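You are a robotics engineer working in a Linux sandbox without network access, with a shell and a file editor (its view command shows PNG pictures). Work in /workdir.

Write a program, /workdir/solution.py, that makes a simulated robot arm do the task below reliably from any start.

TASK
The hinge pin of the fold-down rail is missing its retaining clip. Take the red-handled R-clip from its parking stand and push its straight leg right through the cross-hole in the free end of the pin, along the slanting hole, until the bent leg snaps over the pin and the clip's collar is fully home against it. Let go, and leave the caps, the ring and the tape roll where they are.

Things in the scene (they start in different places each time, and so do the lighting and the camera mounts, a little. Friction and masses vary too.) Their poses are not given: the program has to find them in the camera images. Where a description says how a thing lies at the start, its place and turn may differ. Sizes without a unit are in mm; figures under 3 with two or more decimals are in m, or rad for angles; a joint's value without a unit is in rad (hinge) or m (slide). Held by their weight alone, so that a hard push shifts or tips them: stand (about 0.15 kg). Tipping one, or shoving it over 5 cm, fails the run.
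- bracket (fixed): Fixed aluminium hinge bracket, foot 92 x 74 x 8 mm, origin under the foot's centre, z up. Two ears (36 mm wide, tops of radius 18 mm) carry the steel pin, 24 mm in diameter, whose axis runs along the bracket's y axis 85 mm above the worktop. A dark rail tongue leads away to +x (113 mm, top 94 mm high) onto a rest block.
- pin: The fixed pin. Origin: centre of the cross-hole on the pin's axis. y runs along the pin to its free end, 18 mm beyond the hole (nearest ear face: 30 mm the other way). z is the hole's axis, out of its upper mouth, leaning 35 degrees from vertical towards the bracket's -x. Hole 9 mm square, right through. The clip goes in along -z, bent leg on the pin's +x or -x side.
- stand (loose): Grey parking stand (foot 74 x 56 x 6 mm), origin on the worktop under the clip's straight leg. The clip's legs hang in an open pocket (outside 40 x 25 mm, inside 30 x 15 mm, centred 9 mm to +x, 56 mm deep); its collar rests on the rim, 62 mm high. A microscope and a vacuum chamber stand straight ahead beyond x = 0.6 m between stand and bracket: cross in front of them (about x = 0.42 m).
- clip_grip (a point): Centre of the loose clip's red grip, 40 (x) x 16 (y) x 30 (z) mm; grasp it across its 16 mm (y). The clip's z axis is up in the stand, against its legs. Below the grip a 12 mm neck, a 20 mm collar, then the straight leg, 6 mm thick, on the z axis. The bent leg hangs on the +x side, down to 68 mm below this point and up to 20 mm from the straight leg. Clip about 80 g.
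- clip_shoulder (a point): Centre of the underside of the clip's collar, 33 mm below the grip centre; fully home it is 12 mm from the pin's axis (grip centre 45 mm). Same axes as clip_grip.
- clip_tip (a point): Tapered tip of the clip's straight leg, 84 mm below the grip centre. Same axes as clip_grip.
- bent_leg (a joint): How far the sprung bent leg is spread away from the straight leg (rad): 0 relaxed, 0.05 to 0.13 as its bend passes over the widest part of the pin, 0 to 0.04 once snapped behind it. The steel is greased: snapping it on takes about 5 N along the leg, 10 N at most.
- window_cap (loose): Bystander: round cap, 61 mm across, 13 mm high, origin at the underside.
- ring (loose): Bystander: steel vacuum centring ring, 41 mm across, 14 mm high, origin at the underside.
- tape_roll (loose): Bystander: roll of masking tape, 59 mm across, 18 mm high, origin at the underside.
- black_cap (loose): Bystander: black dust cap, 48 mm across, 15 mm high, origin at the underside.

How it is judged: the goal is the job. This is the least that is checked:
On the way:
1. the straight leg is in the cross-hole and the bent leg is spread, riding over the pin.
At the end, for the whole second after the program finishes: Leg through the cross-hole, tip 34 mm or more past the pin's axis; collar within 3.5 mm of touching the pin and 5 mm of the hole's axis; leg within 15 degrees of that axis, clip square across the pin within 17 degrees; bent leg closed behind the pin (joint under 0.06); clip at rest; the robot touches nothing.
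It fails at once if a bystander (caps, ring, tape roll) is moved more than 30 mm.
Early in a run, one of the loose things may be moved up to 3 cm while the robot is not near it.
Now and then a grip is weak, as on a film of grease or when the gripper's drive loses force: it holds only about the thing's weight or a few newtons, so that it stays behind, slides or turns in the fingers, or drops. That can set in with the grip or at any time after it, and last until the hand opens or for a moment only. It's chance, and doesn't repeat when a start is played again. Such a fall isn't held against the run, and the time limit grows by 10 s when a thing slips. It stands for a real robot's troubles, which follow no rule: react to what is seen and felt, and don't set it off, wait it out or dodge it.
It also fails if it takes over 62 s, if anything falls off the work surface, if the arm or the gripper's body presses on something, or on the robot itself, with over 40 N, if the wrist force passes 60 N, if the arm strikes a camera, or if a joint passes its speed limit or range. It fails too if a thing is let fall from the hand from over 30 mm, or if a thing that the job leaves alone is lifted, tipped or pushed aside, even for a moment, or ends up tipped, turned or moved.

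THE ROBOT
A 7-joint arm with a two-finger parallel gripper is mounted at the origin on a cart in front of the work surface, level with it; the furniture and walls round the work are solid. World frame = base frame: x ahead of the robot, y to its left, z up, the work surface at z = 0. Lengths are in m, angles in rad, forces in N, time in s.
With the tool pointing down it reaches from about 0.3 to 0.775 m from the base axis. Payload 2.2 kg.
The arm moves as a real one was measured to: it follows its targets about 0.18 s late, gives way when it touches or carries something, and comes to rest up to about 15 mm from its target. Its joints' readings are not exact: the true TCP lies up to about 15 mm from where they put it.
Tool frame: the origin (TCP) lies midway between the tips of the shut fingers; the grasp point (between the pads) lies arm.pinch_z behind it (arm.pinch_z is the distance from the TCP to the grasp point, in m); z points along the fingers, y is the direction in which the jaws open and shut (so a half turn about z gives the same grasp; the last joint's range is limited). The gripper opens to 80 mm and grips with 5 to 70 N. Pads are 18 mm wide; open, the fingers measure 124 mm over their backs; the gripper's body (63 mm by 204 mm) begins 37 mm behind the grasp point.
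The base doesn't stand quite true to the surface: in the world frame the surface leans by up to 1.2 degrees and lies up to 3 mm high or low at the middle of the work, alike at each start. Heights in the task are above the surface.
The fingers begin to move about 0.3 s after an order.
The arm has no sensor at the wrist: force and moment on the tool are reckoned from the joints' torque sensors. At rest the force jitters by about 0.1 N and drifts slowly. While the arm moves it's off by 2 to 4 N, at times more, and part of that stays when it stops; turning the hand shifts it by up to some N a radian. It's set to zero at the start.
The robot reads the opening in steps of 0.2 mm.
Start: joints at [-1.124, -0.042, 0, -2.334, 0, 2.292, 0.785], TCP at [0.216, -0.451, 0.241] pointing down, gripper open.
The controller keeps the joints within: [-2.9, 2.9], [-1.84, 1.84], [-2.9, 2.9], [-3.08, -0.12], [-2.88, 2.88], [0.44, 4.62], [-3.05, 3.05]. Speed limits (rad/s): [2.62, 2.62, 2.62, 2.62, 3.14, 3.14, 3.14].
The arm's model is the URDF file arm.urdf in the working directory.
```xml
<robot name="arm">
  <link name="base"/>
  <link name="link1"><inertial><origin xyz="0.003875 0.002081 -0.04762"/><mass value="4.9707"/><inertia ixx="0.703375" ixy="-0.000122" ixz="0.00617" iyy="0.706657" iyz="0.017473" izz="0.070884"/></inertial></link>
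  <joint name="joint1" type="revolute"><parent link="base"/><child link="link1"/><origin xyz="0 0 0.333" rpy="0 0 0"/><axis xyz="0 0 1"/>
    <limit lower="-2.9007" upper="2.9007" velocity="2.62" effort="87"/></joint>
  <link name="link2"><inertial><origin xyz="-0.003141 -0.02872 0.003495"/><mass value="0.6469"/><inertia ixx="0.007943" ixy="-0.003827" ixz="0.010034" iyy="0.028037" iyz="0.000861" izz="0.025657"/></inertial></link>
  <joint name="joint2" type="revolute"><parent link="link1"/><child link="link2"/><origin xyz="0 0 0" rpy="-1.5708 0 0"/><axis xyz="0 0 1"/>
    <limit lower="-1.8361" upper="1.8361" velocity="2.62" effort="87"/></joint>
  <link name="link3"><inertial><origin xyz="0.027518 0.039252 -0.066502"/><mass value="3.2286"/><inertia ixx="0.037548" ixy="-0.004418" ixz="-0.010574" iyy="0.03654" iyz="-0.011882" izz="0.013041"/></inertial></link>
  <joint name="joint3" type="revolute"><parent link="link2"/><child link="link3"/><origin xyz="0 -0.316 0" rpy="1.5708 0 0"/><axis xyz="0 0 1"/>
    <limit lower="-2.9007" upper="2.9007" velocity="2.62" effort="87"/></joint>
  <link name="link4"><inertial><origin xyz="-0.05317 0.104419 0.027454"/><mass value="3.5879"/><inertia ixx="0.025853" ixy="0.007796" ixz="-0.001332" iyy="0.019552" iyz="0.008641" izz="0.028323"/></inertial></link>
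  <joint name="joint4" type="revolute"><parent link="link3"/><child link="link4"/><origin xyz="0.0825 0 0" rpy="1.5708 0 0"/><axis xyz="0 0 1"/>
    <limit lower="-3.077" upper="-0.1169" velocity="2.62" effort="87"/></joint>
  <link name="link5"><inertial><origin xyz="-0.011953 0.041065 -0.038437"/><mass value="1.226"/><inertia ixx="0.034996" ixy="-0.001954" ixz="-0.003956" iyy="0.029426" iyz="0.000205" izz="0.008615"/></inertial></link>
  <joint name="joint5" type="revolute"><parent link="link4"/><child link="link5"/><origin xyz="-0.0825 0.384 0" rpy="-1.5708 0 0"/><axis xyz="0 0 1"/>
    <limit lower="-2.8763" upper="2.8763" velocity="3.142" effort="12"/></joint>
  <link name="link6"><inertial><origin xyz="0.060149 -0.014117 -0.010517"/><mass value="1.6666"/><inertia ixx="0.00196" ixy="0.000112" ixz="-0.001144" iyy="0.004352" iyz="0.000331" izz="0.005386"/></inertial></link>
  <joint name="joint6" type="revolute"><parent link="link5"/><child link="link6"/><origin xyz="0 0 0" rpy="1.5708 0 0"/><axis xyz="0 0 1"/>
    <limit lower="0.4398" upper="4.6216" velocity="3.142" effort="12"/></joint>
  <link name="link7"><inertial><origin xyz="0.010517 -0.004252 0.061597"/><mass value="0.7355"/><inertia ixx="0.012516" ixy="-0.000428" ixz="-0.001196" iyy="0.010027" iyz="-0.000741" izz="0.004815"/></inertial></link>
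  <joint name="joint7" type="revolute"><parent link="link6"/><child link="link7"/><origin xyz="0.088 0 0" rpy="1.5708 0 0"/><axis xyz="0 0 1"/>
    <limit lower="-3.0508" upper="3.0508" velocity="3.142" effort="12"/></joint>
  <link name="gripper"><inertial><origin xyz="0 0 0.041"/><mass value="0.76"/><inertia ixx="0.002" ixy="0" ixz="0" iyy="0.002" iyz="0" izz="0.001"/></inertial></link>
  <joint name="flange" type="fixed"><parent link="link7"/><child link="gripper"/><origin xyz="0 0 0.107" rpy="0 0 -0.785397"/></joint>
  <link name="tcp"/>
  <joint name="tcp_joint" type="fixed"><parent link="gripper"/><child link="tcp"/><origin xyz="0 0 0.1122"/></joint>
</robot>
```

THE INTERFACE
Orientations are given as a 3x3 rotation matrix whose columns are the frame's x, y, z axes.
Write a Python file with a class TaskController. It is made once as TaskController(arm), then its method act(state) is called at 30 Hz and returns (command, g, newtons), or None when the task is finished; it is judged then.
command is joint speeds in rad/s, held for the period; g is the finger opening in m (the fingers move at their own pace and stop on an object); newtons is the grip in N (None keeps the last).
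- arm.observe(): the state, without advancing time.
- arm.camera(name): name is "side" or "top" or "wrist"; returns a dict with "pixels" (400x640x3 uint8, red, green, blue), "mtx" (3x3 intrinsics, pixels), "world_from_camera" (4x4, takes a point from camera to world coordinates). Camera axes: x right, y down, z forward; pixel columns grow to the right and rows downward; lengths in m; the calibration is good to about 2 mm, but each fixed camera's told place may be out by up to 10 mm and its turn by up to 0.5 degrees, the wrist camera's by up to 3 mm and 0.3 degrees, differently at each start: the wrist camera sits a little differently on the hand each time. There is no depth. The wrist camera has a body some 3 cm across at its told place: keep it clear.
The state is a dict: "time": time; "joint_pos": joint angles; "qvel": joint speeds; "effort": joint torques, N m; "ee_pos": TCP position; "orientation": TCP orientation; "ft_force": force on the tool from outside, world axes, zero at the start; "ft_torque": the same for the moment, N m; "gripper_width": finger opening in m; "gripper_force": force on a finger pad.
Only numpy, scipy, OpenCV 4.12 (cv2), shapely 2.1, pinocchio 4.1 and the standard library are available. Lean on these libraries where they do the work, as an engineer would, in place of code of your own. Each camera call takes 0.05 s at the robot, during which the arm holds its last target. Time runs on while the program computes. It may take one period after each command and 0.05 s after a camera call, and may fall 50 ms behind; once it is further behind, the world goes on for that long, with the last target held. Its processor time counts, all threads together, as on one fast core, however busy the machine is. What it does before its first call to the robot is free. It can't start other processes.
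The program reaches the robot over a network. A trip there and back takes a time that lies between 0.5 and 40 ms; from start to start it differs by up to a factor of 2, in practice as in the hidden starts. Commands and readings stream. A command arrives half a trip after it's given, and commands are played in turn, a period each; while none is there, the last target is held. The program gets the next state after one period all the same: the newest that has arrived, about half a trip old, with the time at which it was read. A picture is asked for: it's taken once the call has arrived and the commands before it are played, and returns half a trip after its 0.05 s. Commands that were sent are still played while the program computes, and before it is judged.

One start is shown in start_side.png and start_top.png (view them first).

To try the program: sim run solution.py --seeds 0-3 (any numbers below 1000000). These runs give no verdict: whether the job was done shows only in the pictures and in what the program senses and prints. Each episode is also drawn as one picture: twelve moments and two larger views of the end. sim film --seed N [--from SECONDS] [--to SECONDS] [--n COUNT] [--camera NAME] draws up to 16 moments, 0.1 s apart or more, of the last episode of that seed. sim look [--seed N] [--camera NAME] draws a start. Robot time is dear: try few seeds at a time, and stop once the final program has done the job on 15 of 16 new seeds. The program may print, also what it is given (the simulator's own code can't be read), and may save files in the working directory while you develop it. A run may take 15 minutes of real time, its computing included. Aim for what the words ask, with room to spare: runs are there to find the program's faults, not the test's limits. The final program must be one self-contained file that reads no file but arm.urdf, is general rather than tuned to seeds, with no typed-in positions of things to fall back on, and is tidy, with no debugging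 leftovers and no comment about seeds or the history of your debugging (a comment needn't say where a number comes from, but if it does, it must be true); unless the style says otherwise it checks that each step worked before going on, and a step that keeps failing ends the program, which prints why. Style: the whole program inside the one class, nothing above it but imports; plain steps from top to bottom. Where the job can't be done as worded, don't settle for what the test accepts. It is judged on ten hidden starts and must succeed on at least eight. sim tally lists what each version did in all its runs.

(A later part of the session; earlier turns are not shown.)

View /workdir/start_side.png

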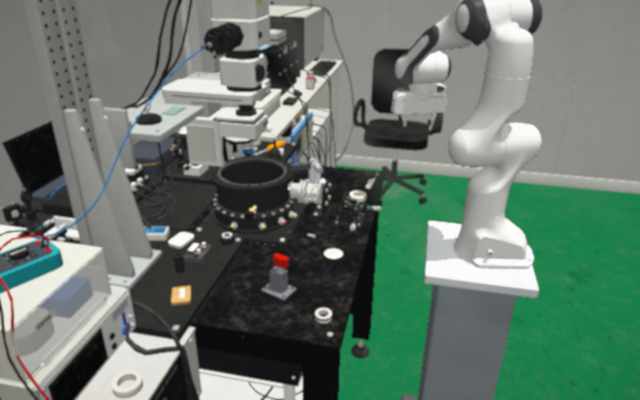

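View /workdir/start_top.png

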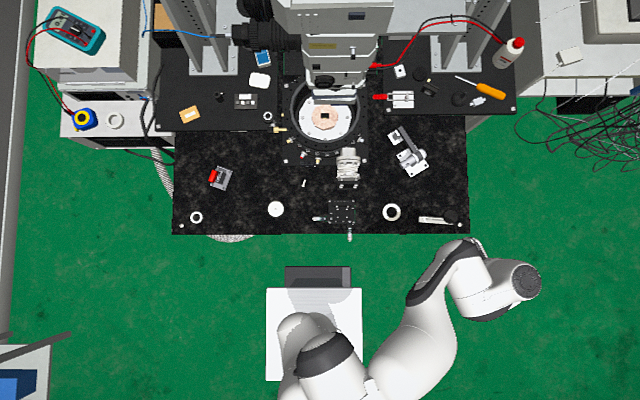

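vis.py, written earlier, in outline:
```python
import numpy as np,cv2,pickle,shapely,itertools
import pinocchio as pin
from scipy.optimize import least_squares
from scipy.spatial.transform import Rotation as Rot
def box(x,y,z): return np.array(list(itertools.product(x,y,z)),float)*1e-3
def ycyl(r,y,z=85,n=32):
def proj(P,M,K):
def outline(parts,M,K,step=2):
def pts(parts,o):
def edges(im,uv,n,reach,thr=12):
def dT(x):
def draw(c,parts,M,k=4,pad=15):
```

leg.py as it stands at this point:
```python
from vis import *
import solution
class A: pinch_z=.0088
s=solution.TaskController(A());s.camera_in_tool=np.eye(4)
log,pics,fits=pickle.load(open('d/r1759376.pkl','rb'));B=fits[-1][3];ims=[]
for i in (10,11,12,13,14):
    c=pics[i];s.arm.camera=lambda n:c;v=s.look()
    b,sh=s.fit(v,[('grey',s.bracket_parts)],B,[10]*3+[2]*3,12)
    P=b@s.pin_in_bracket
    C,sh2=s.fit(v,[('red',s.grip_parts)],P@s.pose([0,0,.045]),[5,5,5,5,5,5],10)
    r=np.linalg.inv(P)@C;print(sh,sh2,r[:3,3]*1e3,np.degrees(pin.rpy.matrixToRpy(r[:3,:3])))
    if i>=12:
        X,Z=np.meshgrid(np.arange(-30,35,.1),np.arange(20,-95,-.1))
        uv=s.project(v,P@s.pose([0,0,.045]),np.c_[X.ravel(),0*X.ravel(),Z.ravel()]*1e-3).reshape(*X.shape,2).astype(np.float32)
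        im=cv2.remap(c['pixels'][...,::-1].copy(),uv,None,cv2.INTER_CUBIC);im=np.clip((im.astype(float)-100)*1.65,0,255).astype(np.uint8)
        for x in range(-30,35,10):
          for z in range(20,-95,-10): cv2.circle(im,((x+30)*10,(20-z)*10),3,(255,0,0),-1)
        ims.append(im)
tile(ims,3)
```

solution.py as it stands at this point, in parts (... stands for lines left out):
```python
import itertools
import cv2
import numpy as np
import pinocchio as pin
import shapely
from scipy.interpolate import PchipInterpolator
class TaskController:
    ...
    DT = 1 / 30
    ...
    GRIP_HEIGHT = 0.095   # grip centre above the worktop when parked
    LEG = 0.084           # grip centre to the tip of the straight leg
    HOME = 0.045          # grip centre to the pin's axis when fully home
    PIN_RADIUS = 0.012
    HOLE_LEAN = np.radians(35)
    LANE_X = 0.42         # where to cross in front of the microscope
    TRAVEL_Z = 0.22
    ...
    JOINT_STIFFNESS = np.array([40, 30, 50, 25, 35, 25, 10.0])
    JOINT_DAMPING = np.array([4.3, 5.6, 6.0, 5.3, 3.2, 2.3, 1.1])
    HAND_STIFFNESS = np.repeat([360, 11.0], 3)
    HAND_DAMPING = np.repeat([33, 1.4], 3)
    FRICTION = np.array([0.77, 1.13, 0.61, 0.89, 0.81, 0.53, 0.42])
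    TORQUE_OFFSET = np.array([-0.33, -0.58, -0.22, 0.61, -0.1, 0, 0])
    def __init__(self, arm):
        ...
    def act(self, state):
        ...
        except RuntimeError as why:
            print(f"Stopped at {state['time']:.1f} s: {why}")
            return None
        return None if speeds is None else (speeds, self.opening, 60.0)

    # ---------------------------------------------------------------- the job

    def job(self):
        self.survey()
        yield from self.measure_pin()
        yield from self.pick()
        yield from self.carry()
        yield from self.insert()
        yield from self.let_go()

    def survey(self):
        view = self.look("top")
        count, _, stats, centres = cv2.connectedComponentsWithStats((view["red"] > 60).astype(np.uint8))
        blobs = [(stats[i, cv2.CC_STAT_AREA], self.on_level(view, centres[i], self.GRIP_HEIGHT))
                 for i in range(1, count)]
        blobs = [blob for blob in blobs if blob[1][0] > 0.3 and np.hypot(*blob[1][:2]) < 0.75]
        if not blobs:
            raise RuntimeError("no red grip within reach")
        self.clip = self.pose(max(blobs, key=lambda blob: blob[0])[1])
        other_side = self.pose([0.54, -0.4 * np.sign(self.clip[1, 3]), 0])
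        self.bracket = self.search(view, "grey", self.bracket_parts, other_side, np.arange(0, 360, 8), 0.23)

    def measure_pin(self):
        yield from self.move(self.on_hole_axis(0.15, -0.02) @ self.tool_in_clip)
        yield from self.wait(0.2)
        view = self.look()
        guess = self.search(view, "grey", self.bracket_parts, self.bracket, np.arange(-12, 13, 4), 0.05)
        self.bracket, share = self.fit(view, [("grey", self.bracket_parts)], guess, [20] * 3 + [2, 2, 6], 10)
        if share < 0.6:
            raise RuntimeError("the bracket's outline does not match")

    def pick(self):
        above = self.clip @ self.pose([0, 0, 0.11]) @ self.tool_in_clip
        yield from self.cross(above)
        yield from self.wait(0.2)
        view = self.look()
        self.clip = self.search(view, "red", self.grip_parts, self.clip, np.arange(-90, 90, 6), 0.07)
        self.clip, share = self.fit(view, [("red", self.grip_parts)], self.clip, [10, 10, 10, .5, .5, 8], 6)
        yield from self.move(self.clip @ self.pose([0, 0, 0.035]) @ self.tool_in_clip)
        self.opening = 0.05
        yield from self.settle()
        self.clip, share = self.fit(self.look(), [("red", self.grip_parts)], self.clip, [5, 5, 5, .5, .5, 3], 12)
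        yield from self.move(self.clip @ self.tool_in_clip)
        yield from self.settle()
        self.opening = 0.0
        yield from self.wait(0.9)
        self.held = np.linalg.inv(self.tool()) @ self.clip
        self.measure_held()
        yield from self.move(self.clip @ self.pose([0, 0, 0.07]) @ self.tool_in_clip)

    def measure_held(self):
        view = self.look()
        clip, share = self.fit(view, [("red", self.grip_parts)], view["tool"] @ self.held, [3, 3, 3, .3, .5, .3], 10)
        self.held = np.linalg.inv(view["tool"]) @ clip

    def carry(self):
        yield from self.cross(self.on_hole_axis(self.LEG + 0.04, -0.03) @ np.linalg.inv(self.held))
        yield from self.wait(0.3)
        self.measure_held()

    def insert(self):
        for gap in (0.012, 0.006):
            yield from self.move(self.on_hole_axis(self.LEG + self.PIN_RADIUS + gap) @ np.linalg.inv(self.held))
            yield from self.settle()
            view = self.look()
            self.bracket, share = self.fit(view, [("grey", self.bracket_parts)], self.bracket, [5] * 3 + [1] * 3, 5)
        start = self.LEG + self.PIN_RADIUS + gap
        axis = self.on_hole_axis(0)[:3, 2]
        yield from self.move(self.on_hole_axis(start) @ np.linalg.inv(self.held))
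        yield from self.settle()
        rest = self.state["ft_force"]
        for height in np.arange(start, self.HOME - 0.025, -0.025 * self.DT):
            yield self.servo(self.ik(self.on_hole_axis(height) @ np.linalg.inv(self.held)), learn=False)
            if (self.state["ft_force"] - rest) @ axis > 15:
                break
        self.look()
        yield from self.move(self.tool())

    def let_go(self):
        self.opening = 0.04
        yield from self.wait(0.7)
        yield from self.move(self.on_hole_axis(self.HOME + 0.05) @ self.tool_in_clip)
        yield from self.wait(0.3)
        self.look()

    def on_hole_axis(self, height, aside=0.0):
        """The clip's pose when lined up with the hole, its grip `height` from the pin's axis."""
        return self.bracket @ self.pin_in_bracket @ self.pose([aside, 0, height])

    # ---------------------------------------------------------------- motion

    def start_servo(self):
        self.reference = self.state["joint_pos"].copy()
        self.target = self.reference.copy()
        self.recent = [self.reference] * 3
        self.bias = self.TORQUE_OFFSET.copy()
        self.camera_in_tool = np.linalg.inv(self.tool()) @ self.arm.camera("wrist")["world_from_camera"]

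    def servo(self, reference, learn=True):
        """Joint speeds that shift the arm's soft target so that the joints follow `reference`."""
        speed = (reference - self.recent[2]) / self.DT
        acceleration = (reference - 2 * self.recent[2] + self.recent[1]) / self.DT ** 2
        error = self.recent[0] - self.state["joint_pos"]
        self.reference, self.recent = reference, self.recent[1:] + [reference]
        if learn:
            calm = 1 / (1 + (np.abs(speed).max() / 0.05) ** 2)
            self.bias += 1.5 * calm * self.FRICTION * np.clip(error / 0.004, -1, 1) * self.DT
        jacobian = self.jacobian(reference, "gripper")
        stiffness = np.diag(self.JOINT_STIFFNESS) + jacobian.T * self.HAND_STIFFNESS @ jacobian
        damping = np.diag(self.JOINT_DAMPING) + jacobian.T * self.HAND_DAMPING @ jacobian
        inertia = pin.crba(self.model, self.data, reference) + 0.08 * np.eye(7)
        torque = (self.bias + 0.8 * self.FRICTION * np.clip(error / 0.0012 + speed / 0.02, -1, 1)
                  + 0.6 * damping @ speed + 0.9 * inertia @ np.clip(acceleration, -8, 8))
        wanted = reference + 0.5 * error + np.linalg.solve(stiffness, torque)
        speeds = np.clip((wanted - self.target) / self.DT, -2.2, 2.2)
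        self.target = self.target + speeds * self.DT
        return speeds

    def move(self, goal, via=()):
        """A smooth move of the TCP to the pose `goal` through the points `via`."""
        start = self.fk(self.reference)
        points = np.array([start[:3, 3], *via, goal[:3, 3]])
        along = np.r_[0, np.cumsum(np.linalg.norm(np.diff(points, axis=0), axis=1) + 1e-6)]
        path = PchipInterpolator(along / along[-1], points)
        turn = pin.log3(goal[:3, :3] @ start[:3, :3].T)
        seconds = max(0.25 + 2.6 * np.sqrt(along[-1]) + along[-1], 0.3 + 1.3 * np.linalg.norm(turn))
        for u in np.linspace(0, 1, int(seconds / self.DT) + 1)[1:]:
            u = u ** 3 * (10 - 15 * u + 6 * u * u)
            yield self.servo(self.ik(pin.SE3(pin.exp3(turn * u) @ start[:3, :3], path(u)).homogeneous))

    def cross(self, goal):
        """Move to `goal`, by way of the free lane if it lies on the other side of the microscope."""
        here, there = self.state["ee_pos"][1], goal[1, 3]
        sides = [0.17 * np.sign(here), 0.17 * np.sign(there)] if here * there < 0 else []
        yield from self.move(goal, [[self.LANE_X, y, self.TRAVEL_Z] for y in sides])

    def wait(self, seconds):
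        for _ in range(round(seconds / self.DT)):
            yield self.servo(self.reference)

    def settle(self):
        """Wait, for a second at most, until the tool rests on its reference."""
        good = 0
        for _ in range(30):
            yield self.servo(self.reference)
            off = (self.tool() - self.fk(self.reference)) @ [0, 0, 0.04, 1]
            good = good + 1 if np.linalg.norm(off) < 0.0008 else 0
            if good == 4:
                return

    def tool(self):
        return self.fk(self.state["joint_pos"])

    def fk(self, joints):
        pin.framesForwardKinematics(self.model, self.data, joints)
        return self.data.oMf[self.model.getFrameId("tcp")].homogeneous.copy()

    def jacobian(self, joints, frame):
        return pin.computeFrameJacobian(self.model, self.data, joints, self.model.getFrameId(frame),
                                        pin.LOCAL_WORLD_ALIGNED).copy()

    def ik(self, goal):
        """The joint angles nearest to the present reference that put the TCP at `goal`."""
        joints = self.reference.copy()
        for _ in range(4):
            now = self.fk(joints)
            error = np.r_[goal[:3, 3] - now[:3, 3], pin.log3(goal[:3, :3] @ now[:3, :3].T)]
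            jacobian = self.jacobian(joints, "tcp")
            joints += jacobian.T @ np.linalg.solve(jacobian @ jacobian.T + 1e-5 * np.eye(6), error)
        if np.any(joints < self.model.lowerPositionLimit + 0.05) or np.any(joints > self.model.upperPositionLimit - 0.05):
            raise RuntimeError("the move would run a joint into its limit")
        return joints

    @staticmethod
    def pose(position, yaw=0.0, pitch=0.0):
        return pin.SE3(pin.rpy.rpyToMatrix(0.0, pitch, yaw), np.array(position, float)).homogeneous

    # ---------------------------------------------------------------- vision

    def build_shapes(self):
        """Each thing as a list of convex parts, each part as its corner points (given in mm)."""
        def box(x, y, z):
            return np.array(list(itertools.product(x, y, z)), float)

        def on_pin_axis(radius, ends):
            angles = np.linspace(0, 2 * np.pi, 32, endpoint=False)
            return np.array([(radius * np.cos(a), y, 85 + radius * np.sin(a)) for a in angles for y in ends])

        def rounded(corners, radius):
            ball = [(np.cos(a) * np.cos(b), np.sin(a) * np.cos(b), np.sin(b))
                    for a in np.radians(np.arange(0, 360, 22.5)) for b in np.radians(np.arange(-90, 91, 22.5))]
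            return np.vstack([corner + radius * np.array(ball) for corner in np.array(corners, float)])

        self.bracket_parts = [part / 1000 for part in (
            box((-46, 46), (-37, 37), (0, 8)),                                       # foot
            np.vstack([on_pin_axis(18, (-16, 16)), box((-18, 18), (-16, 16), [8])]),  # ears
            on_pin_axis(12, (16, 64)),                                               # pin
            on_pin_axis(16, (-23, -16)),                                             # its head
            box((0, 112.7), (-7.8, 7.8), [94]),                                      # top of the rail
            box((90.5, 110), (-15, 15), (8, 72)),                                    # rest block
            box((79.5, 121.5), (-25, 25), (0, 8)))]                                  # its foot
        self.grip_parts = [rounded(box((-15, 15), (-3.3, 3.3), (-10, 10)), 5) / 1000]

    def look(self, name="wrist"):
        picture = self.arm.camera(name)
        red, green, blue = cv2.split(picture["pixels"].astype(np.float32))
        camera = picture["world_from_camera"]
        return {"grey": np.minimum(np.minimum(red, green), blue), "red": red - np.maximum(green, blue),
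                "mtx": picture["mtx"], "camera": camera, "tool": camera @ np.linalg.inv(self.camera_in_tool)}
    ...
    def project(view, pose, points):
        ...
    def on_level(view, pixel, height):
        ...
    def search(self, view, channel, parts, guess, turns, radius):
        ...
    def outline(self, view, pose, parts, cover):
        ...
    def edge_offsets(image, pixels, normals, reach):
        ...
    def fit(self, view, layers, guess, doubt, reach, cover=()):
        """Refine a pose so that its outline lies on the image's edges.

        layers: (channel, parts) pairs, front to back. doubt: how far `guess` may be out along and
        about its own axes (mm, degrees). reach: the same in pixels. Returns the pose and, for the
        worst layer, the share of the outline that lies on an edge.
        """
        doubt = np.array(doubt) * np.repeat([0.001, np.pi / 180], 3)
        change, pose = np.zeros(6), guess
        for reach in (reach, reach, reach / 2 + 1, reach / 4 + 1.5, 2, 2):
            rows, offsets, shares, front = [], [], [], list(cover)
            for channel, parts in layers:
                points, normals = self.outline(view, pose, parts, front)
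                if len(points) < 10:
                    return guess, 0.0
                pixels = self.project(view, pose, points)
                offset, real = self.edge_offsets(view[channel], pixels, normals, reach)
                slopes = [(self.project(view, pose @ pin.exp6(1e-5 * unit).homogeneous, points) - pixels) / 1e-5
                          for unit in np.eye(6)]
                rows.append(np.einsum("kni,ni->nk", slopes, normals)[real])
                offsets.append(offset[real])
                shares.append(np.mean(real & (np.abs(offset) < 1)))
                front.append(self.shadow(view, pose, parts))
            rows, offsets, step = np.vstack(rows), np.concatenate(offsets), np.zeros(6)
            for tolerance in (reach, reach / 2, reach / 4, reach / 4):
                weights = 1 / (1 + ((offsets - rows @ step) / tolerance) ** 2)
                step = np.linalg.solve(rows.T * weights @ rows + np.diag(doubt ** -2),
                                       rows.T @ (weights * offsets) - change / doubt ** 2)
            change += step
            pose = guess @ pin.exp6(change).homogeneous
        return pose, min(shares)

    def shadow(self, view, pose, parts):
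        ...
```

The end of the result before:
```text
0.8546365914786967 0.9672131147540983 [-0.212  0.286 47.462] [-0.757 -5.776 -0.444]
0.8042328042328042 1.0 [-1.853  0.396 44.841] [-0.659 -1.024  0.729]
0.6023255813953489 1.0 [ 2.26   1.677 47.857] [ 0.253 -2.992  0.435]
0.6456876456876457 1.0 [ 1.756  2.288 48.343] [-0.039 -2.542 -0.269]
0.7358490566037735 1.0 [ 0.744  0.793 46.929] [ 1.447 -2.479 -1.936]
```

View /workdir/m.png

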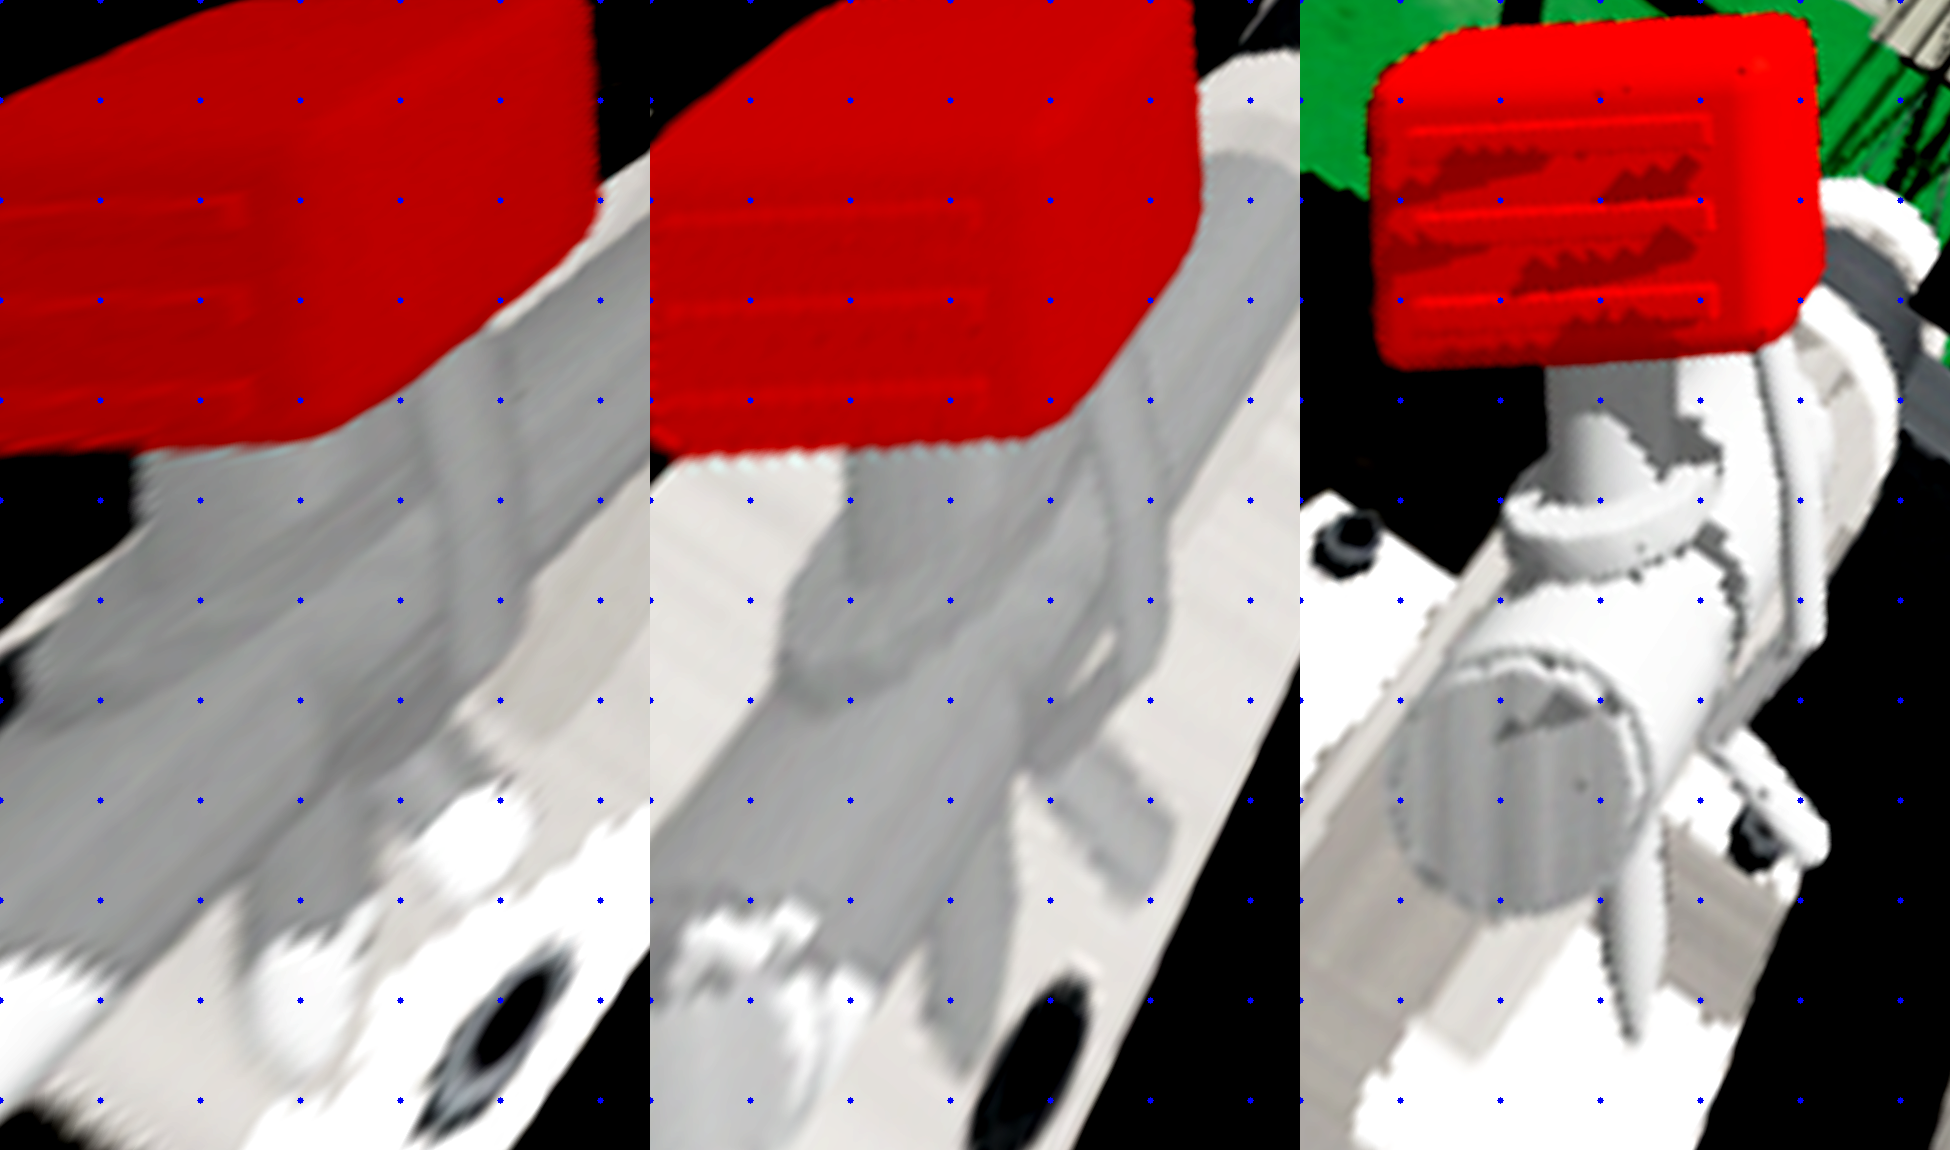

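```bash
cd /workdir; cat > fitc.py <<'E'
from vis import *
log,pics,fits=pickle.load(open('d/r1759376.pkl','rb'))
import solution
class A: pinch_z=.0088
s=solution.TaskController(A());s.camera_in_tool=np.eye(4)
ball=np.array([(np.cos(a)*np.cos(b),np.sin(a)*np.cos(b),np.sin(b)) for a in np.radians(np.arange(0,360,22.5)) for b in np.radians(np.arange(-90,91,22.5))])
def rnd(c,r): return np.vstack([np.array(p)+r*ball for p in c])*1e-3
def grip(g): return [np.vstack([rnd(box((g[3]-g[0],g[0]-g[3]),(g[3]-g[1],g[1]-g[3]),(g[3]-g[2],g[2]-g[3]))*1e3,g[3]),box((-g[4],g[4]),(-g[5],g[5]),(-g[6],g[6]))])]
def red(c):
    p=c['pixels'].astype(np.float32);return p[...,0]-p[...,1:].max(2)
# groups sharing one pose: parked (3,4), on pin (10..14, tied to the bracket), held (6)
K=pics[3]['mtx'];V=[];B=fits[-1][3]
for i in (10,11,12,13,14):
    c=pics[i];s.arm.camera=lambda n:c;v=s.look();b,sh=s.fit(v,[('grey',s.bracket_parts)],B,[10]*3+[2]*3,12)
    V.append((c,np.linalg.inv(c['world_from_camera'])@b@s.pin_in_bracket@s.pose([1e-3,0,.046],0,-.04),0))
for n,f in enumerate([fits[1],fits[2],fits[4]]): V.append((pics[f[0]],np.linalg.inv(pics[f[0]]['world_from_camera'])@f[3],n+1))
g0=np.array([20,8,15,4.5,14.5,8.5,9.5]);x=np.r_[g0,np.zeros(24)]
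for reach in (6,4,3,2,2):
    parts=grip(x);obs=[]
    for c,M,k in V:
        M=M@dT(x[7+6*k:][:6]);o=outline(parts,M,K);p=proj(pts(parts,o),M,K);uv,ok=edges(red(c),p,o[:,4:],reach,25);ok&=p[:,1]<370;obs.append((o[ok],uv[ok]))
    def res(x):
        p=grip(x)
        return np.concatenate([((proj(pts(p,o),M@dT(x[7+6*k:][:6]),K)-uv)*o[:,4:]).sum(1) for (o,uv),(c,M,k) in zip(obs,V)]+[(x[:7]-g0)*[1,1,1,.1,.3,.3,.3],x[13:].reshape(-1,6)[:,3:5].ravel()*50])
    r=least_squares(res,x,loss='soft_l1',f_scale=.3,x_scale='jac',max_nfev=15);x=r.x
    print(np.median(abs(r.fun)),x[:7],'\n',x[7:].reshape(-1,6)*[1e3,1e3,1e3,57,57,57])
L=[(16,0,-14),(18,0,-29),(18,0,-45),(9.5,0,-55),(18,0,-66)]
a=np.linspace(0,2*np.pi,24,endpoint=False)
def rod(*rz): return np.array([(r*np.cos(t),r*np.sin(t),z) for r,z in rz for t in a])*1e-3
steel=[rnd(L[i:i+2],2.2) for i in range(4)]+[rod((3,-33),(3,-74),(1,-84)),rod((10,-27),(10,-33)),rod((6,-15),(6,-27))]
tile([draw(c,parts+steel,M@dT(x[7+6*k:][:6]),6,6) for c,M,k in (V[0],V[1],V[4],V[7])],4)
E
python3 fitc.py|tail -5
```

View /workdir/m.png

```text
0.2419118016078663 [19.986  7.893 15.091  4.175 13.412  8.715  8.866] 
 [[-1.113  0.508  0.457  0.711 -0.506 -0.648]
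 [-0.768  0.294 -2.338 -0.427 -0.078  0.267]
 [-1.044  0.375 -1.935 -0.295 -0.756  0.024]
 [-0.71   0.313 -0.747  0.478 -0.683 -0.078]]
```

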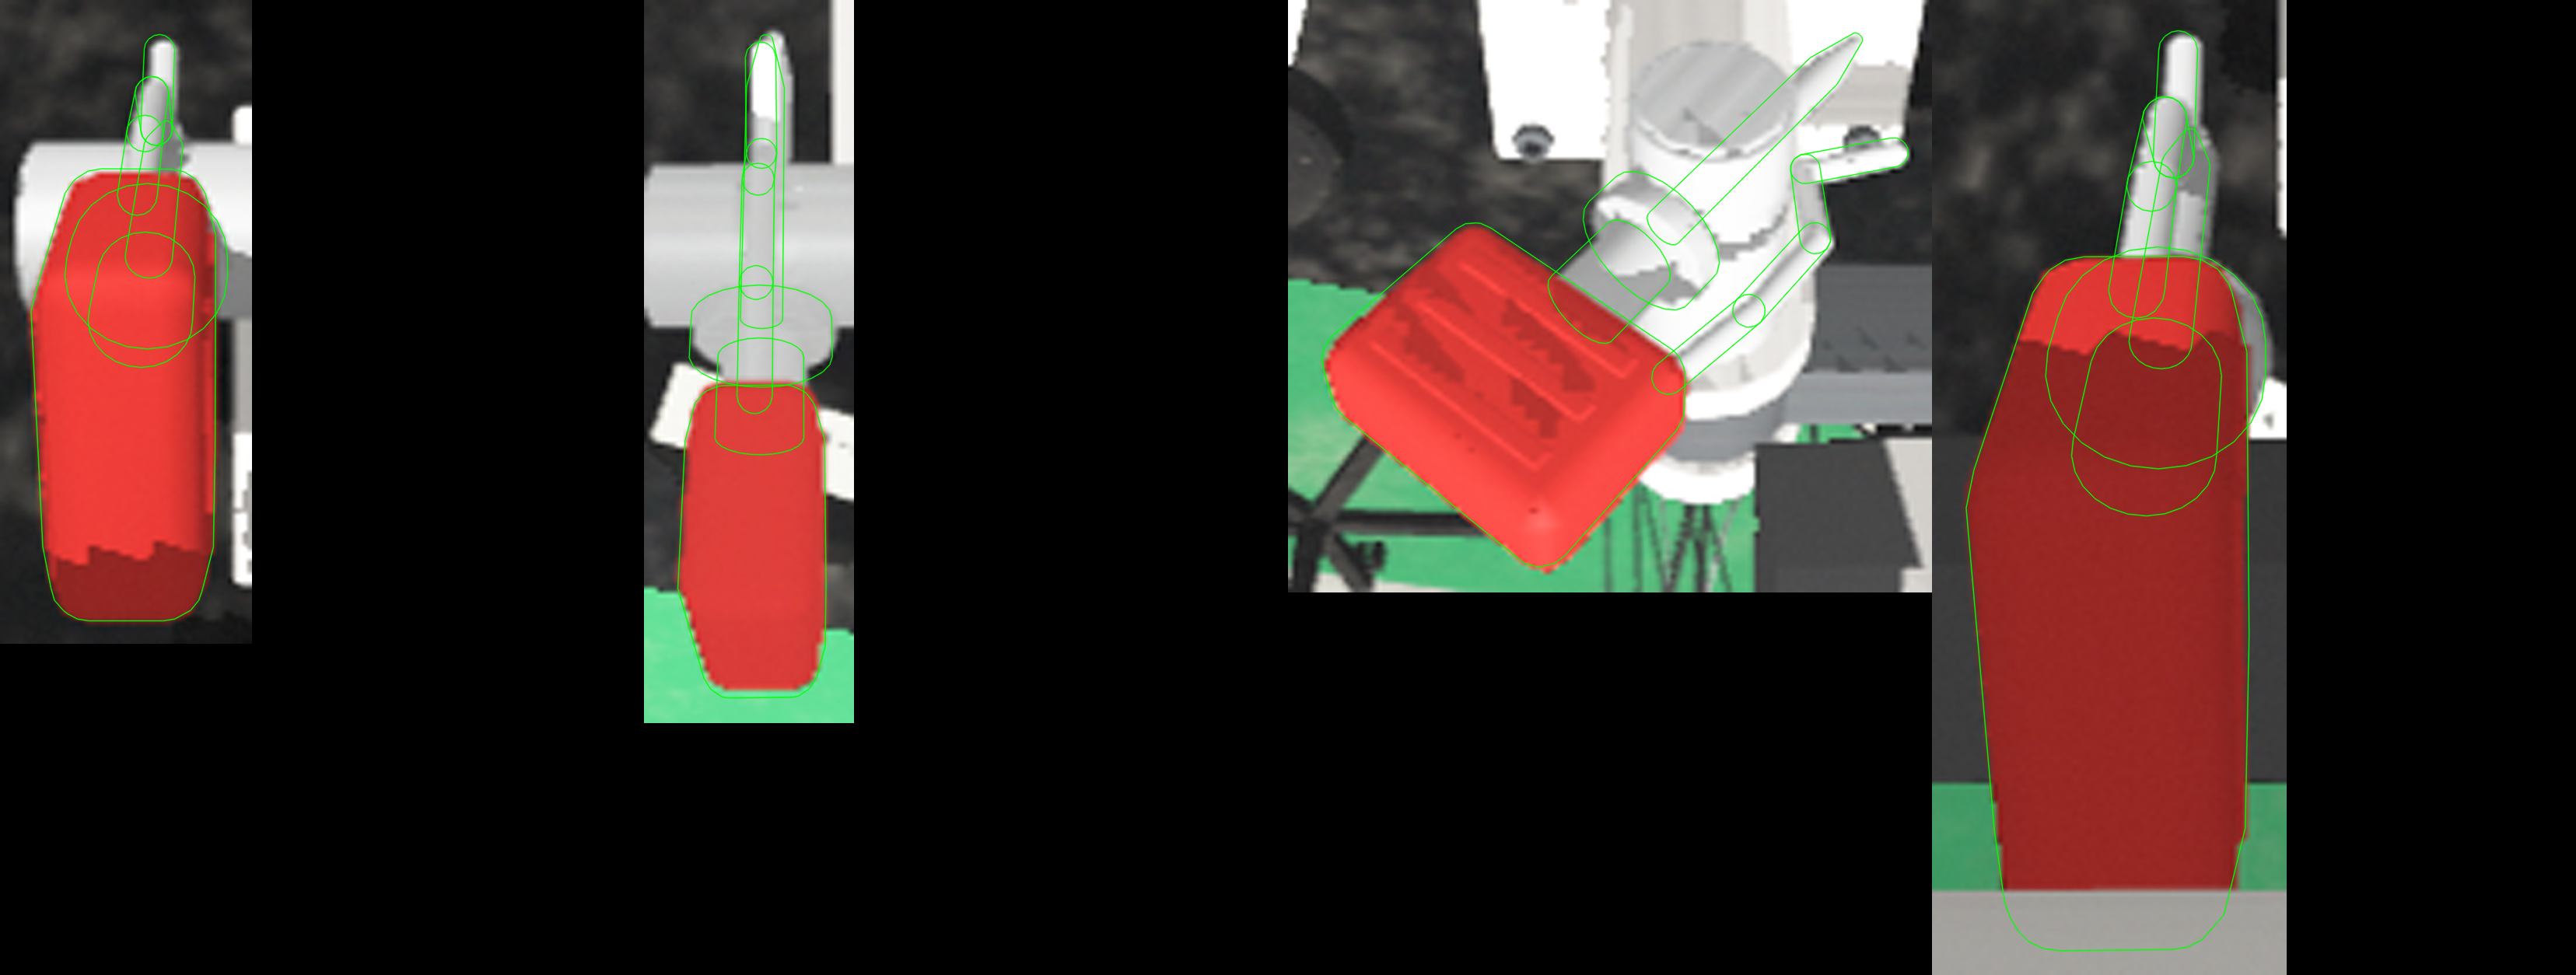

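```bash
cd /workdir; python3 - <<'E'
s=open('solution.py').read()
a=s.index("    def job(self):"); b=s.index("    def on_hole_axis(")
s=s[:a]+'''    def job(self):
        self.survey()
        yield from self.measure_bracket()
        for _ in range(4):
            if not (yield from self.pick()):
                continue
            if (yield from self.thread()):
                break
            yield from self.put_back()
        else:
            raise RuntimeError("the clip's leg could not be brought into the hole")
        for _ in range(3):
            yield from self.press_home()
            yield from self.let_go()
            if self.is_home():
                print(f"Clip fitted at {self.state['time']:.1f} s")
                return
            yield from self.grasp()
        raise RuntimeError("the clip does not go fully home")

    def survey(self):
        """Rough places of clip and bracket, from the top camera."""
        view = self.look("top")
        count, _, stats, centres = cv2.connectedComponentsWithStats((view["red"] > 60).astype(np.uint8))
        blobs = [(stats[i, cv2.CC_STAT_AREA], self.on_level(view, centres[i], self.GRIP_HEIGHT))
                 for i in range(1, count)]
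        blobs = [blob for blob in blobs if blob[1][0] > 0.3 and np.hypot(*blob[1][:2]) < 0.75]
        if not blobs:
            raise RuntimeError("no red grip within reach")
        self.clip = self.pose(max(blobs, key=lambda blob: blob[0])[1])
        other_side = self.pose([0.54, -0.4 * np.sign(self.clip[1, 3]), 0])
        self.bracket = self.search(view, "grey", self.bracket_parts, other_side, np.arange(0, 360, 8), 0.23)

    def measure_bracket(self):
        """The bracket's exact pose, from the wrist camera looking down the hole."""
        for _ in range(3):
            yield from self.cross(self.on_hole_axis(0.15, -0.02) @ self.tool_in_clip)
            yield from self.wait(0.2)
            view = self.look()
            guess = self.search(view, "grey", self.bracket_parts, self.bracket, np.arange(-12, 13, 3), 0.06)
            self.bracket, share = self.fit(view, [("grey", self.bracket_parts)], guess, [20, 20, 20, 2, 2, 6], 10)
            if share > 0.7:
                return
        raise RuntimeError("the bracket's outline does not match the picture")

    def pick(self):
        """Draw the clip out of its stand. False if it stayed behind or slid."""
        self.opening = 0.06
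        yield from self.cross(self.clip @ self.pose([0, 0, 0.10]) @ self.tool_in_clip)
        yield from self.wait(0.2)
        view = self.look()
        yaw = np.degrees(np.arctan2(self.clip[1, 0], self.clip[0, 0]))
        guess = self.search(view, "red", self.grip_parts, self.clip, np.arange(-90, 90, 6) - yaw, 0.07)
        self.clip, share = self.fit(view, [("red", self.grip_parts)], guess, [10, 10, 10, 0.5, 0.5, 8], 6)
        if share < 0.7:
            raise RuntimeError("the clip is not upright in its stand")
        yield from self.move(self.clip @ self.pose([0, 0, 0.035]) @ self.tool_in_clip)
        yield from self.settle()
        clip, share = self.fit(self.look(), [("red", self.grip_parts)], self.clip, [5, 5, 5, 1, 1, 3], 12)
        if share < 0.7:
            return False
        self.clip = clip
        yield from self.grasp()
        yield from self.move(self.clip @ self.pose([0, 0, 0.022]) @ np.linalg.inv(self.held))
        yield from self.wait(0.2)
        if not self.still_held():
            print("The clip slipped in the stand: taking it again")
            yield from self.move(self.clip @ np.linalg.inv(self.held))
            yield from self.open_hand()
            return False
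        yield from self.move(self.clip @ self.pose([0, 0, 0.085]) @ np.linalg.inv(self.held))
        return True

    def grasp(self):
        """Close the hand on the grip, which was last seen at self.clip."""
        yield from self.move(self.clip @ self.tool_in_clip)
        yield from self.settle()
        self.opening = 0.0
        for _ in range(45):
            yield from self.wait(self.DT)
            if self.state["gripper_width"] < 0.018:
                break
        yield from self.wait(0.25)
        if not self.holding():
            raise RuntimeError("the fingers did not close on the grip")
        view = self.look()
        clip, _ = self.fit(view, [("red", self.grip_parts)], view["tool"] @ np.linalg.inv(self.tool_in_clip),
                           [4, 3, 4, 0.3, 1, 0.3], 16)
        self.held = np.linalg.inv(view["tool"]) @ clip

    def thread(self):
        """Bring the straight leg well into the hole. False if the clip sits too badly in the hand."""
        mouth = self.LEG + self.PIN_RADIUS
        for _ in range(4):
            # Below the pin the legs show against the dark worktop.
            yield from self.cross(self.on_hole_axis(mouth + 0.03, -0.03) @ np.linalg.inv(self.held))
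            yield from self.wait(0.2)
            if not self.measure_held():
                return False
            yield from self.move(self.on_hole_axis(mouth + 0.01) @ np.linalg.inv(self.held))
            yield from self.wait(0.3)
            self.update_bracket(self.look())
            yield from self.move(self.on_hole_axis(mouth + 0.008) @ np.linalg.inv(self.held))
            yield from self.settle()
            if not self.still_held():
                continue
            blocked = yield from self.advance(self.on_hole_axis(0), mouth + 0.008, mouth - 0.008, 0.015, 6)
            if not blocked:
                blocked = yield from self.advance(self.on_hole_axis(0), mouth - 0.008, mouth - 0.024, 0.03, 9)
                yield from self.wait(0.15)
            if not blocked and self.still_held(0.003):
                return True
            print("The leg did not enter the hole: backing out")
            yield from self.move(self.on_hole_axis(mouth + 0.025) @ np.linalg.inv(self.held))
        return False

    def put_back(self):
        """Park the clip again, so that it can be taken afresh."""
        print("The clip sits badly in the hand: parking it again")
        yield from self.cross(self.clip @ self.pose([-0.04, 0, 0.09]) @ self.tool_in_clip)
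        yield from self.wait(0.3)
        self.measure_held()
        yield from self.move(self.clip @ self.pose([0, 0, 0.065]) @ np.linalg.inv(self.held))
        yield from self.settle()
        if (yield from self.advance(self.clip, 0.065, 0.02, 0.03, 5)):
            raise RuntimeError("the legs do not go back into the stand")
        yield from self.advance(self.clip, 0.02, 0.0, 0.03, 4)
        yield from self.open_hand()
        yield from self.move(self.pose([0, 0, 0.04]) @ self.tool())

    def press_home(self):
        """Push until the collar stops the clip, or as far as the collar should let it."""
        start = (np.linalg.solve(self.on_hole_axis(0), self.fk(self.reference)) @ self.held)[2, 3]
        yield from self.advance(self.on_hole_axis(0), start, self.HOME - 0.004, 0.025, 15)

    def let_go(self):
        yield from self.open_hand()
        yield from self.move(self.tool() @ self.pose([0, 0, -0.055]))
        yield from self.wait(0.3)

    def open_hand(self):
        self.opening = 0.045
        for _ in range(45):
            yield from self.wait(self.DT)
            if self.state["gripper_width"] > 0.04:
                return
        raise RuntimeError("the hand does not open")

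    # ---------------------------------------------------------------- checks

    def holding(self):
        return 0.012 < self.state["gripper_width"] < 0.02

    def still_held(self, tolerance=0.0012):
        """Whether the grip's outline is where it was when the clip was last measured in the hand."""
        view = self.look()
        before = view["tool"] @ self.held
        now, share = self.fit(view, [("red", self.grip_parts)], before, [3, 0.3, 3, 0.1, 0.5, 0.1], 8)
        tip = [0, 0, -self.LEG, 1]
        return self.holding() and share > 0.7 and np.linalg.norm((now - before) @ tip) < tolerance

    def measure_held(self):
        """Measure the clip's pose in the hand. False if it has slid or turned too far to be used."""
        if not self.holding():
            raise RuntimeError("the clip has fallen out of the hand")
        view = self.look()

        def best_fit(guesses):
            fits = [self.fit(view, [("red", self.grip_parts), ("grey", legs)], view["tool"] @ guess,
                             [4, 2, 4, 0.3, 4, 0.3], 10) for guess in guesses for legs in self.leg_parts]
            return max(fits, key=lambda fit: fit[1])

        clip, share = best_fit([self.held])
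        if share < 0.75:
            square = np.linalg.inv(self.tool_in_clip)
            clip, share = best_fit([square @ self.pose([0, 0, 0], pitch=pitch) @ self.pose([0, 0, -slide])
                                    for pitch in np.radians(np.arange(-20, 41, 10)) for slide in (0, 0.01)])
        self.held = np.linalg.solve(view["tool"], clip)
        slip = self.tool_in_clip @ self.held
        return share > 0.6 and np.linalg.norm(slip[:3, 3]) < 0.012 and slip[2, 2] > np.cos(np.radians(15))

    def update_bracket(self, view, clip=None):
        clip = view["tool"] @ self.held if clip is None else clip
        cover = [self.shadow(view, clip, parts) for parts in (self.grip_parts, self.leg_parts[0])]
        self.bracket, share = self.fit(view, [("grey", self.bracket_parts)], self.bracket, [5, 5, 5, 1, 1, 1], 8, cover)
        if share < 0.6:
            raise RuntimeError("lost sight of the bracket")

    def is_home(self):
        """Measure the released clip on the pin, and tell whether its collar is down."""
        view = self.look()
        self.update_bracket(view, self.on_hole_axis(self.HOME))
        fits = [self.fit(view, [("red", self.grip_parts)], self.on_hole_axis(height), [3, 2, 6, 2, 3, 4], 12)
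                for height in (self.HOME, self.HOME + 0.012, self.HOME + 0.024)]
        self.clip, share = max(fits, key=lambda fit: fit[1])
        place = np.linalg.solve(self.on_hole_axis(0), self.clip)[:3, 3]
        if share < 0.7 or np.hypot(*place[:2]) > 0.015:
            raise RuntimeError("the clip is not in the hole")
        print(f"Collar {1000 * (place[2] - self.HOME):.1f} mm from home")
        return place[2] < self.HOME + 0.0028

'''+s[b:]
s=s.replace('''    def wait(self, seconds):''','''    def advance(self, frame, start, stop, speed, force_limit):
        """Feed the held clip down the z axis of `frame`, from height `start` until it reaches `stop`.

        Returns True, with the push taken off again, if a force stopped it on the way.
        """
        def tool_at(height):
            return frame @ self.pose([0, 0, height]) @ np.linalg.inv(self.held)

        rest, pushes = self.state["ft_force"], [0.0] * 4
        for height in np.arange(start, stop - 0.03, -speed * self.DT):
            yield self.servo(self.ik(tool_at(height)), learn=speed < 0.02)
            pushes = pushes[1:] + [(self.state["ft_force"] - rest) @ frame[:3, 2]]
            reached = (np.linalg.solve(frame, self.tool()) @ self.held)[2, 3]
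            if min(pushes) > force_limit:
                break
            if reached < stop:
                return False
        yield from self.move(tool_at(reached))
        return True

    def wait(self, seconds):''')
s=s.replace('''        self.grip_parts = [rounded(box((-15, 15), (-3.3, 3.3), (-10, 10)), 5) / 1000]
''','''        self.grip_parts = [np.vstack([rounded(box((-15.8, 15.8), (-3.8, 3.8), (-10.8, 10.8)), 4.2),
                                      box((-13.5, 13.5), (-8.6, 8.6), (-9, 9))]) / 1000]     # body and ribs
        bends = [(16, 0, -14), (18, 0, -29), (18, 0, -45), (9.5, 0, -55), (18, 0, -66)]
        steel = [rounded(bends[i:i + 2], 2) for i in range(4)]                       # bent leg
        steel += [on_leg_axis((3, -33), (3, -74), (1, -84)),                         # straight leg
                  on_leg_axis((10, -27), (10, -33)),                                 # collar
                  on_leg_axis((6, -15), (6, -27))]                                   # neck
        self.leg_parts = [[part * [side, 1, 1] / 1000 for part in steel] for side in (1, -1)]
''').replace('''            angles = np.linspace(0, 2 * np.pi, 32, endpoint=False)
            return np.array([(radius * np.cos(a), y, 85 + radius * np.sin(a)) for a in angles for y in ends])
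''','''            return np.array([(radius * np.cos(a), y, 85 + radius * np.sin(a)) for a in circle for y in ends])

        def on_leg_axis(*rings):
            return np.array([(radius * np.cos(a), radius * np.sin(a), z) for a in circle for radius, z in rings])
''').replace('''        def box(x, y, z):''','''        circle = np.linspace(0, 2 * np.pi, 32, endpoint=False)

        def box(x, y, z):''').replace("for a in np.radians(np.arange(0, 360, 22.5)) for b","for a in circle[::2] for b")
s=s.replace("        self.grip_parts = [np.vstack","        self.grip_parts = [np.vstack")
s=s.replace("front.append(self.shadow(view, pose, parts))","front.append(self.shadow(view, pose, parts))")
open('solution.py','w').write(s)
E
cat solution.py dev_tail.txt > dev.py; sim run dev.py --seeds 1-3
```

```text
seed 1: ran (25.28 s)
  peaks (forces smoothed over 0.04 s; joint_speed as a share of its limit): {'wrist_N': 21.05, 'joint_speed': 0.82}
  printed:
    3.2 pic2 brk 0.96 [ 497.9 -273.7   88.2] [-1.9  1.2 47.3] 24ms
    6.3 pic3 clip 1.00 [497.6 237.3 102.1] [-0.2 -0.  -4.4] hand [12.1 11.6 79.5] [ 0.6 -0.2  4.5] 12ms
    8.0 pic4 clip 1.00 [495.7 238.  100.7] [-1.3 -0.5 -4.3] hand [-1.5 -0.  25.2] [-1.2  0.6 -0.1] 8ms
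    10.2 pic5 clip 0.79 [494.7 241.4  99.6] [-1.2 -1.3 -4.3] hand [-1.2 -2.7 -9.8] [0.1 0.8 0.1] 12ms
    11.1 pic6 clip 0.79 [495.1 238.9 122.5] [-1.2 -0.6 -4.2] hand [-1.3 -2.7 -9.8] [0.1 1.  0.1] 8ms
    15.2 pic7 clip 0.79 [ 430.  -341.4  172.2] [ -1.9 -34.3  48.2] hand [-1.5 -3.  -9.4] [-0.   1.4  0.2] 28ms
    15.2 pic7 clip 0.61 [ 430.1 -341.4  172.4] [ -1.9 -34.5  48.2] hand [-1.4 -2.9 -9.5] [-0.   1.5  0.2] 28ms
    16.4 pic8 brk 0.93 [ 498.7 -273.6   90.1] [-2.   1.2 47.3] 20ms
    17.7 pic9 clip 0.75 [ 456.5 -313.6  175.5] [ -2.2 -33.9  48.5] hand [-1.4 -2.9 -9.6] [-0.   1.5  0.2] 12ms
    19.8 pic10 clip 0.75 [ 470.9 -300.2  147.9] [ -2.4 -33.7  48.8] hand [-1.4 -2.9 -9.6] [-0.   1.5  0.2] 12ms
    23.9 pic11 brk 0.86 [ 498.8 -273.6   90.4] [-2.   1.2 47.3] 24ms
    23.9 pic11 clip 1.00 [ 481.2 -292.8  129.2] [ -2.9 -36.4  49. ] hand [-1.7 -1.9 41.5] [-0.5  4.   0.1] 12ms
    23.9 pic11 clip 1.00 [ 481.2 -292.8  129.2] [ -2.9 -36.3  49. ] hand [-1.7 -1.9 41.4] [-0.5  3.9  0.1] 12ms
    23.9 pic11 clip 0.76 [ 481.3 -292.7  129.4] [ -2.7 -35.9  48.9] hand [-1.5 -1.9 41.3] [-0.4  3.6  0.2] 12ms
    Collar 1.6 mm from home
    Clip fitted at 23.9 s
    d/r1785845.pkl
seed 2: ran (25.65 s)
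  peaks (forces smoothed over 0.04 s; joint_speed as a share of its limit): {'wrist_N': 22.67, 'joint_speed': 0.8}
  printed:
    2.5 pic2 brk 0.95 [ 506.2 -324.5   90.5] [-2.1  0.  17.6] 24ms
    5.9 pic3 clip 1.00 [528.8 305.  100.3] [ -0.2  -0.2 -25.4] hand [-6.1  9.9 82.3] [ 0.  -0.  25.5] 11ms
    7.6 pic4 clip 1.00 [527.4 307.6 100.2] [ -0.6  -0.4 -25. ] hand [-1.8 -1.3 24.6] [-0.5  0.3 -0.5] 12ms
    10.5 pic5 clip 0.85 [526.2 309.1  98.8] [ -0.6  -1.5 -25.2] hand [-1.6 -0.4 -9.7] [0.1 1.1 0.2] 8ms
    11.4 pic6 clip 0.85 [526.3 306.6 121.9] [ -0.8  -0.5 -25. ] hand [-1.4 -0.4 -9.6] [0.1 1.3 0.2] 8ms
    15.7 pic7 clip 0.85 [ 411.3 -350.7  173. ] [ -2.2 -35.8  18.8] hand [-1.8 -0.6 -9.5] [-0.   2.1  0.3] 28ms
    15.7 pic7 clip 0.27 [ 411.3 -350.7  173. ] [ -2.1 -36.1  18.7] hand [-1.8 -0.6 -9.5] [0.1 2.4 0.3] 31ms
    16.8 pic8 brk 0.96 [ 506.7 -324.3   91.8] [-2.1  0.  17.7] 20ms
    18.2 pic9 clip 0.86 [ 448.1 -339.9  176.4] [ -2.5 -35.   19.1] hand [-1.7 -0.6 -9.6] [-0.   2.2  0.3] 12ms
    20.2 pic10 clip 0.84 [ 468.2 -334.8  147.6] [ -2.5 -35.   19.1] hand [-1.7 -0.6 -9.5] [-0.   2.1  0.3] 8ms
    24.3 pic11 brk 0.88 [ 506.7 -324.3   92.3] [-2.2  0.1 17.6] 24ms
    24.3 pic11 clip 1.00 [ 481.2 -332.3  129.6] [ -2.8 -37.5  19. ] hand [-2.8  0.5 42.7] [-0.3  4.6  0.5] 8ms
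    24.3 pic11 clip 1.00 [ 481.2 -332.3  129.8] [ -2.7 -37.1  19. ] hand [-2.7  0.5 42.5] [-0.3  4.2  0.5] 10ms
    24.3 pic11 clip 1.00 [ 481.2 -332.3  129.8] [ -2.6 -36.9  19. ] hand [-2.8  0.5 42.6] [-0.2  4.1  0.5] 10ms
    Collar 0.9 mm from home
    Clip fitted at 24.3 s
    d/r1785831.pkl
seed 3: ran (25.52 s)
  peaks (forces smoothed over 0.04 s; joint_speed as a share of its limit): {'wrist_N': 21.81, 'joint_speed': 0.62}
  printed:
    3.0 pic2 brk 0.97 [ 427.4 -301.9   88.2] [-1.8  1.  34.7] 24ms
    6.3 pic3 clip 1.00 [429.1 296.1 101.5] [ -0.1  -0.  -18.9] hand [ 8.7 -4.7 80.6] [ 0.4 -0.4 19. ] 8ms
    8.3 pic4 clip 0.99 [427.2 296.6 100.1] [ -0.8  -0.5 -18.5] hand [-1.3  0.5 25.5] [-0.7  0.6 -0.4] 8ms
    10.5 pic5 clip 0.87 [425.9 298.2  98.9] [ -0.6  -1.7 -18.6] hand [-1.6 -0.6 -9.4] [0.1 1.1 0.2] 8ms
    11.4 pic6 clip 0.86 [426.  296.7 121.6] [ -0.8  -0.6 -18.4] hand [-1.6 -0.6 -9.4] [0.1 1.4 0.2] 12ms
    15.6 pic7 clip 0.84 [ 346.7 -353.2  173.5] [ -1.9 -34.5  35.7] hand [-1.8 -0.7 -9.4] [-0.   1.7  0.2] 28ms
    15.6 pic7 clip 0.41 [ 346.7 -353.2  173.4] [ -1.9 -34.7  35.7] hand [-1.8 -0.7 -9.3] [-0.1  1.8  0.2] 24ms
    16.7 pic8 brk 0.96 [ 429.  -301.8   91.6] [-1.7  1.  34.7] 24ms
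    18.2 pic9 clip 0.80 [ 379.2 -333.   177.2] [ -2.  -34.1  35.8] hand [-1.8 -0.7 -9.4] [-0.   1.8  0.2] 8ms
    20.1 pic10 clip 0.80 [ 396.2 -322.9  148.9] [ -2.  -34.1  35.8] hand [-1.7 -0.7 -9.5] [-0.   1.7  0.2] 12ms
    24.2 pic11 brk 0.88 [ 429.1 -302.    91.7] [-1.9  1.  34.7] 28ms
    24.2 pic11 clip 1.00 [ 408.  -316.8  129.9] [ -2.5 -35.9  36. ] hand [-1.9  0.4 42.4] [-0.5  3.7  0.2] 16ms
    24.2 pic11 clip 1.00 [ 408.  -316.9  130. ] [ -2.5 -35.8  36. ] hand [-1.8  0.4 42.2] [-0.4  3.6  0.2] 12ms
    24.2 pic11 clip 0.97 [ 408.  -316.9  130.2] [ -2.4 -35.7  36. ] hand [-1.8  0.5 42.1] [-0.4  3.6  0.2] 12ms
    Collar 1.1 mm from home
    Clip fitted at 24.2 s
    d/r1785810.pkl
seed 1 drawn, picture: /workdir/pics/film_8_1.png
seed 2 drawn, picture: /workdir/pics/film_8_2.png
seed 3 drawn, picture: /workdir/pics/film_8_3.png
3 run
```

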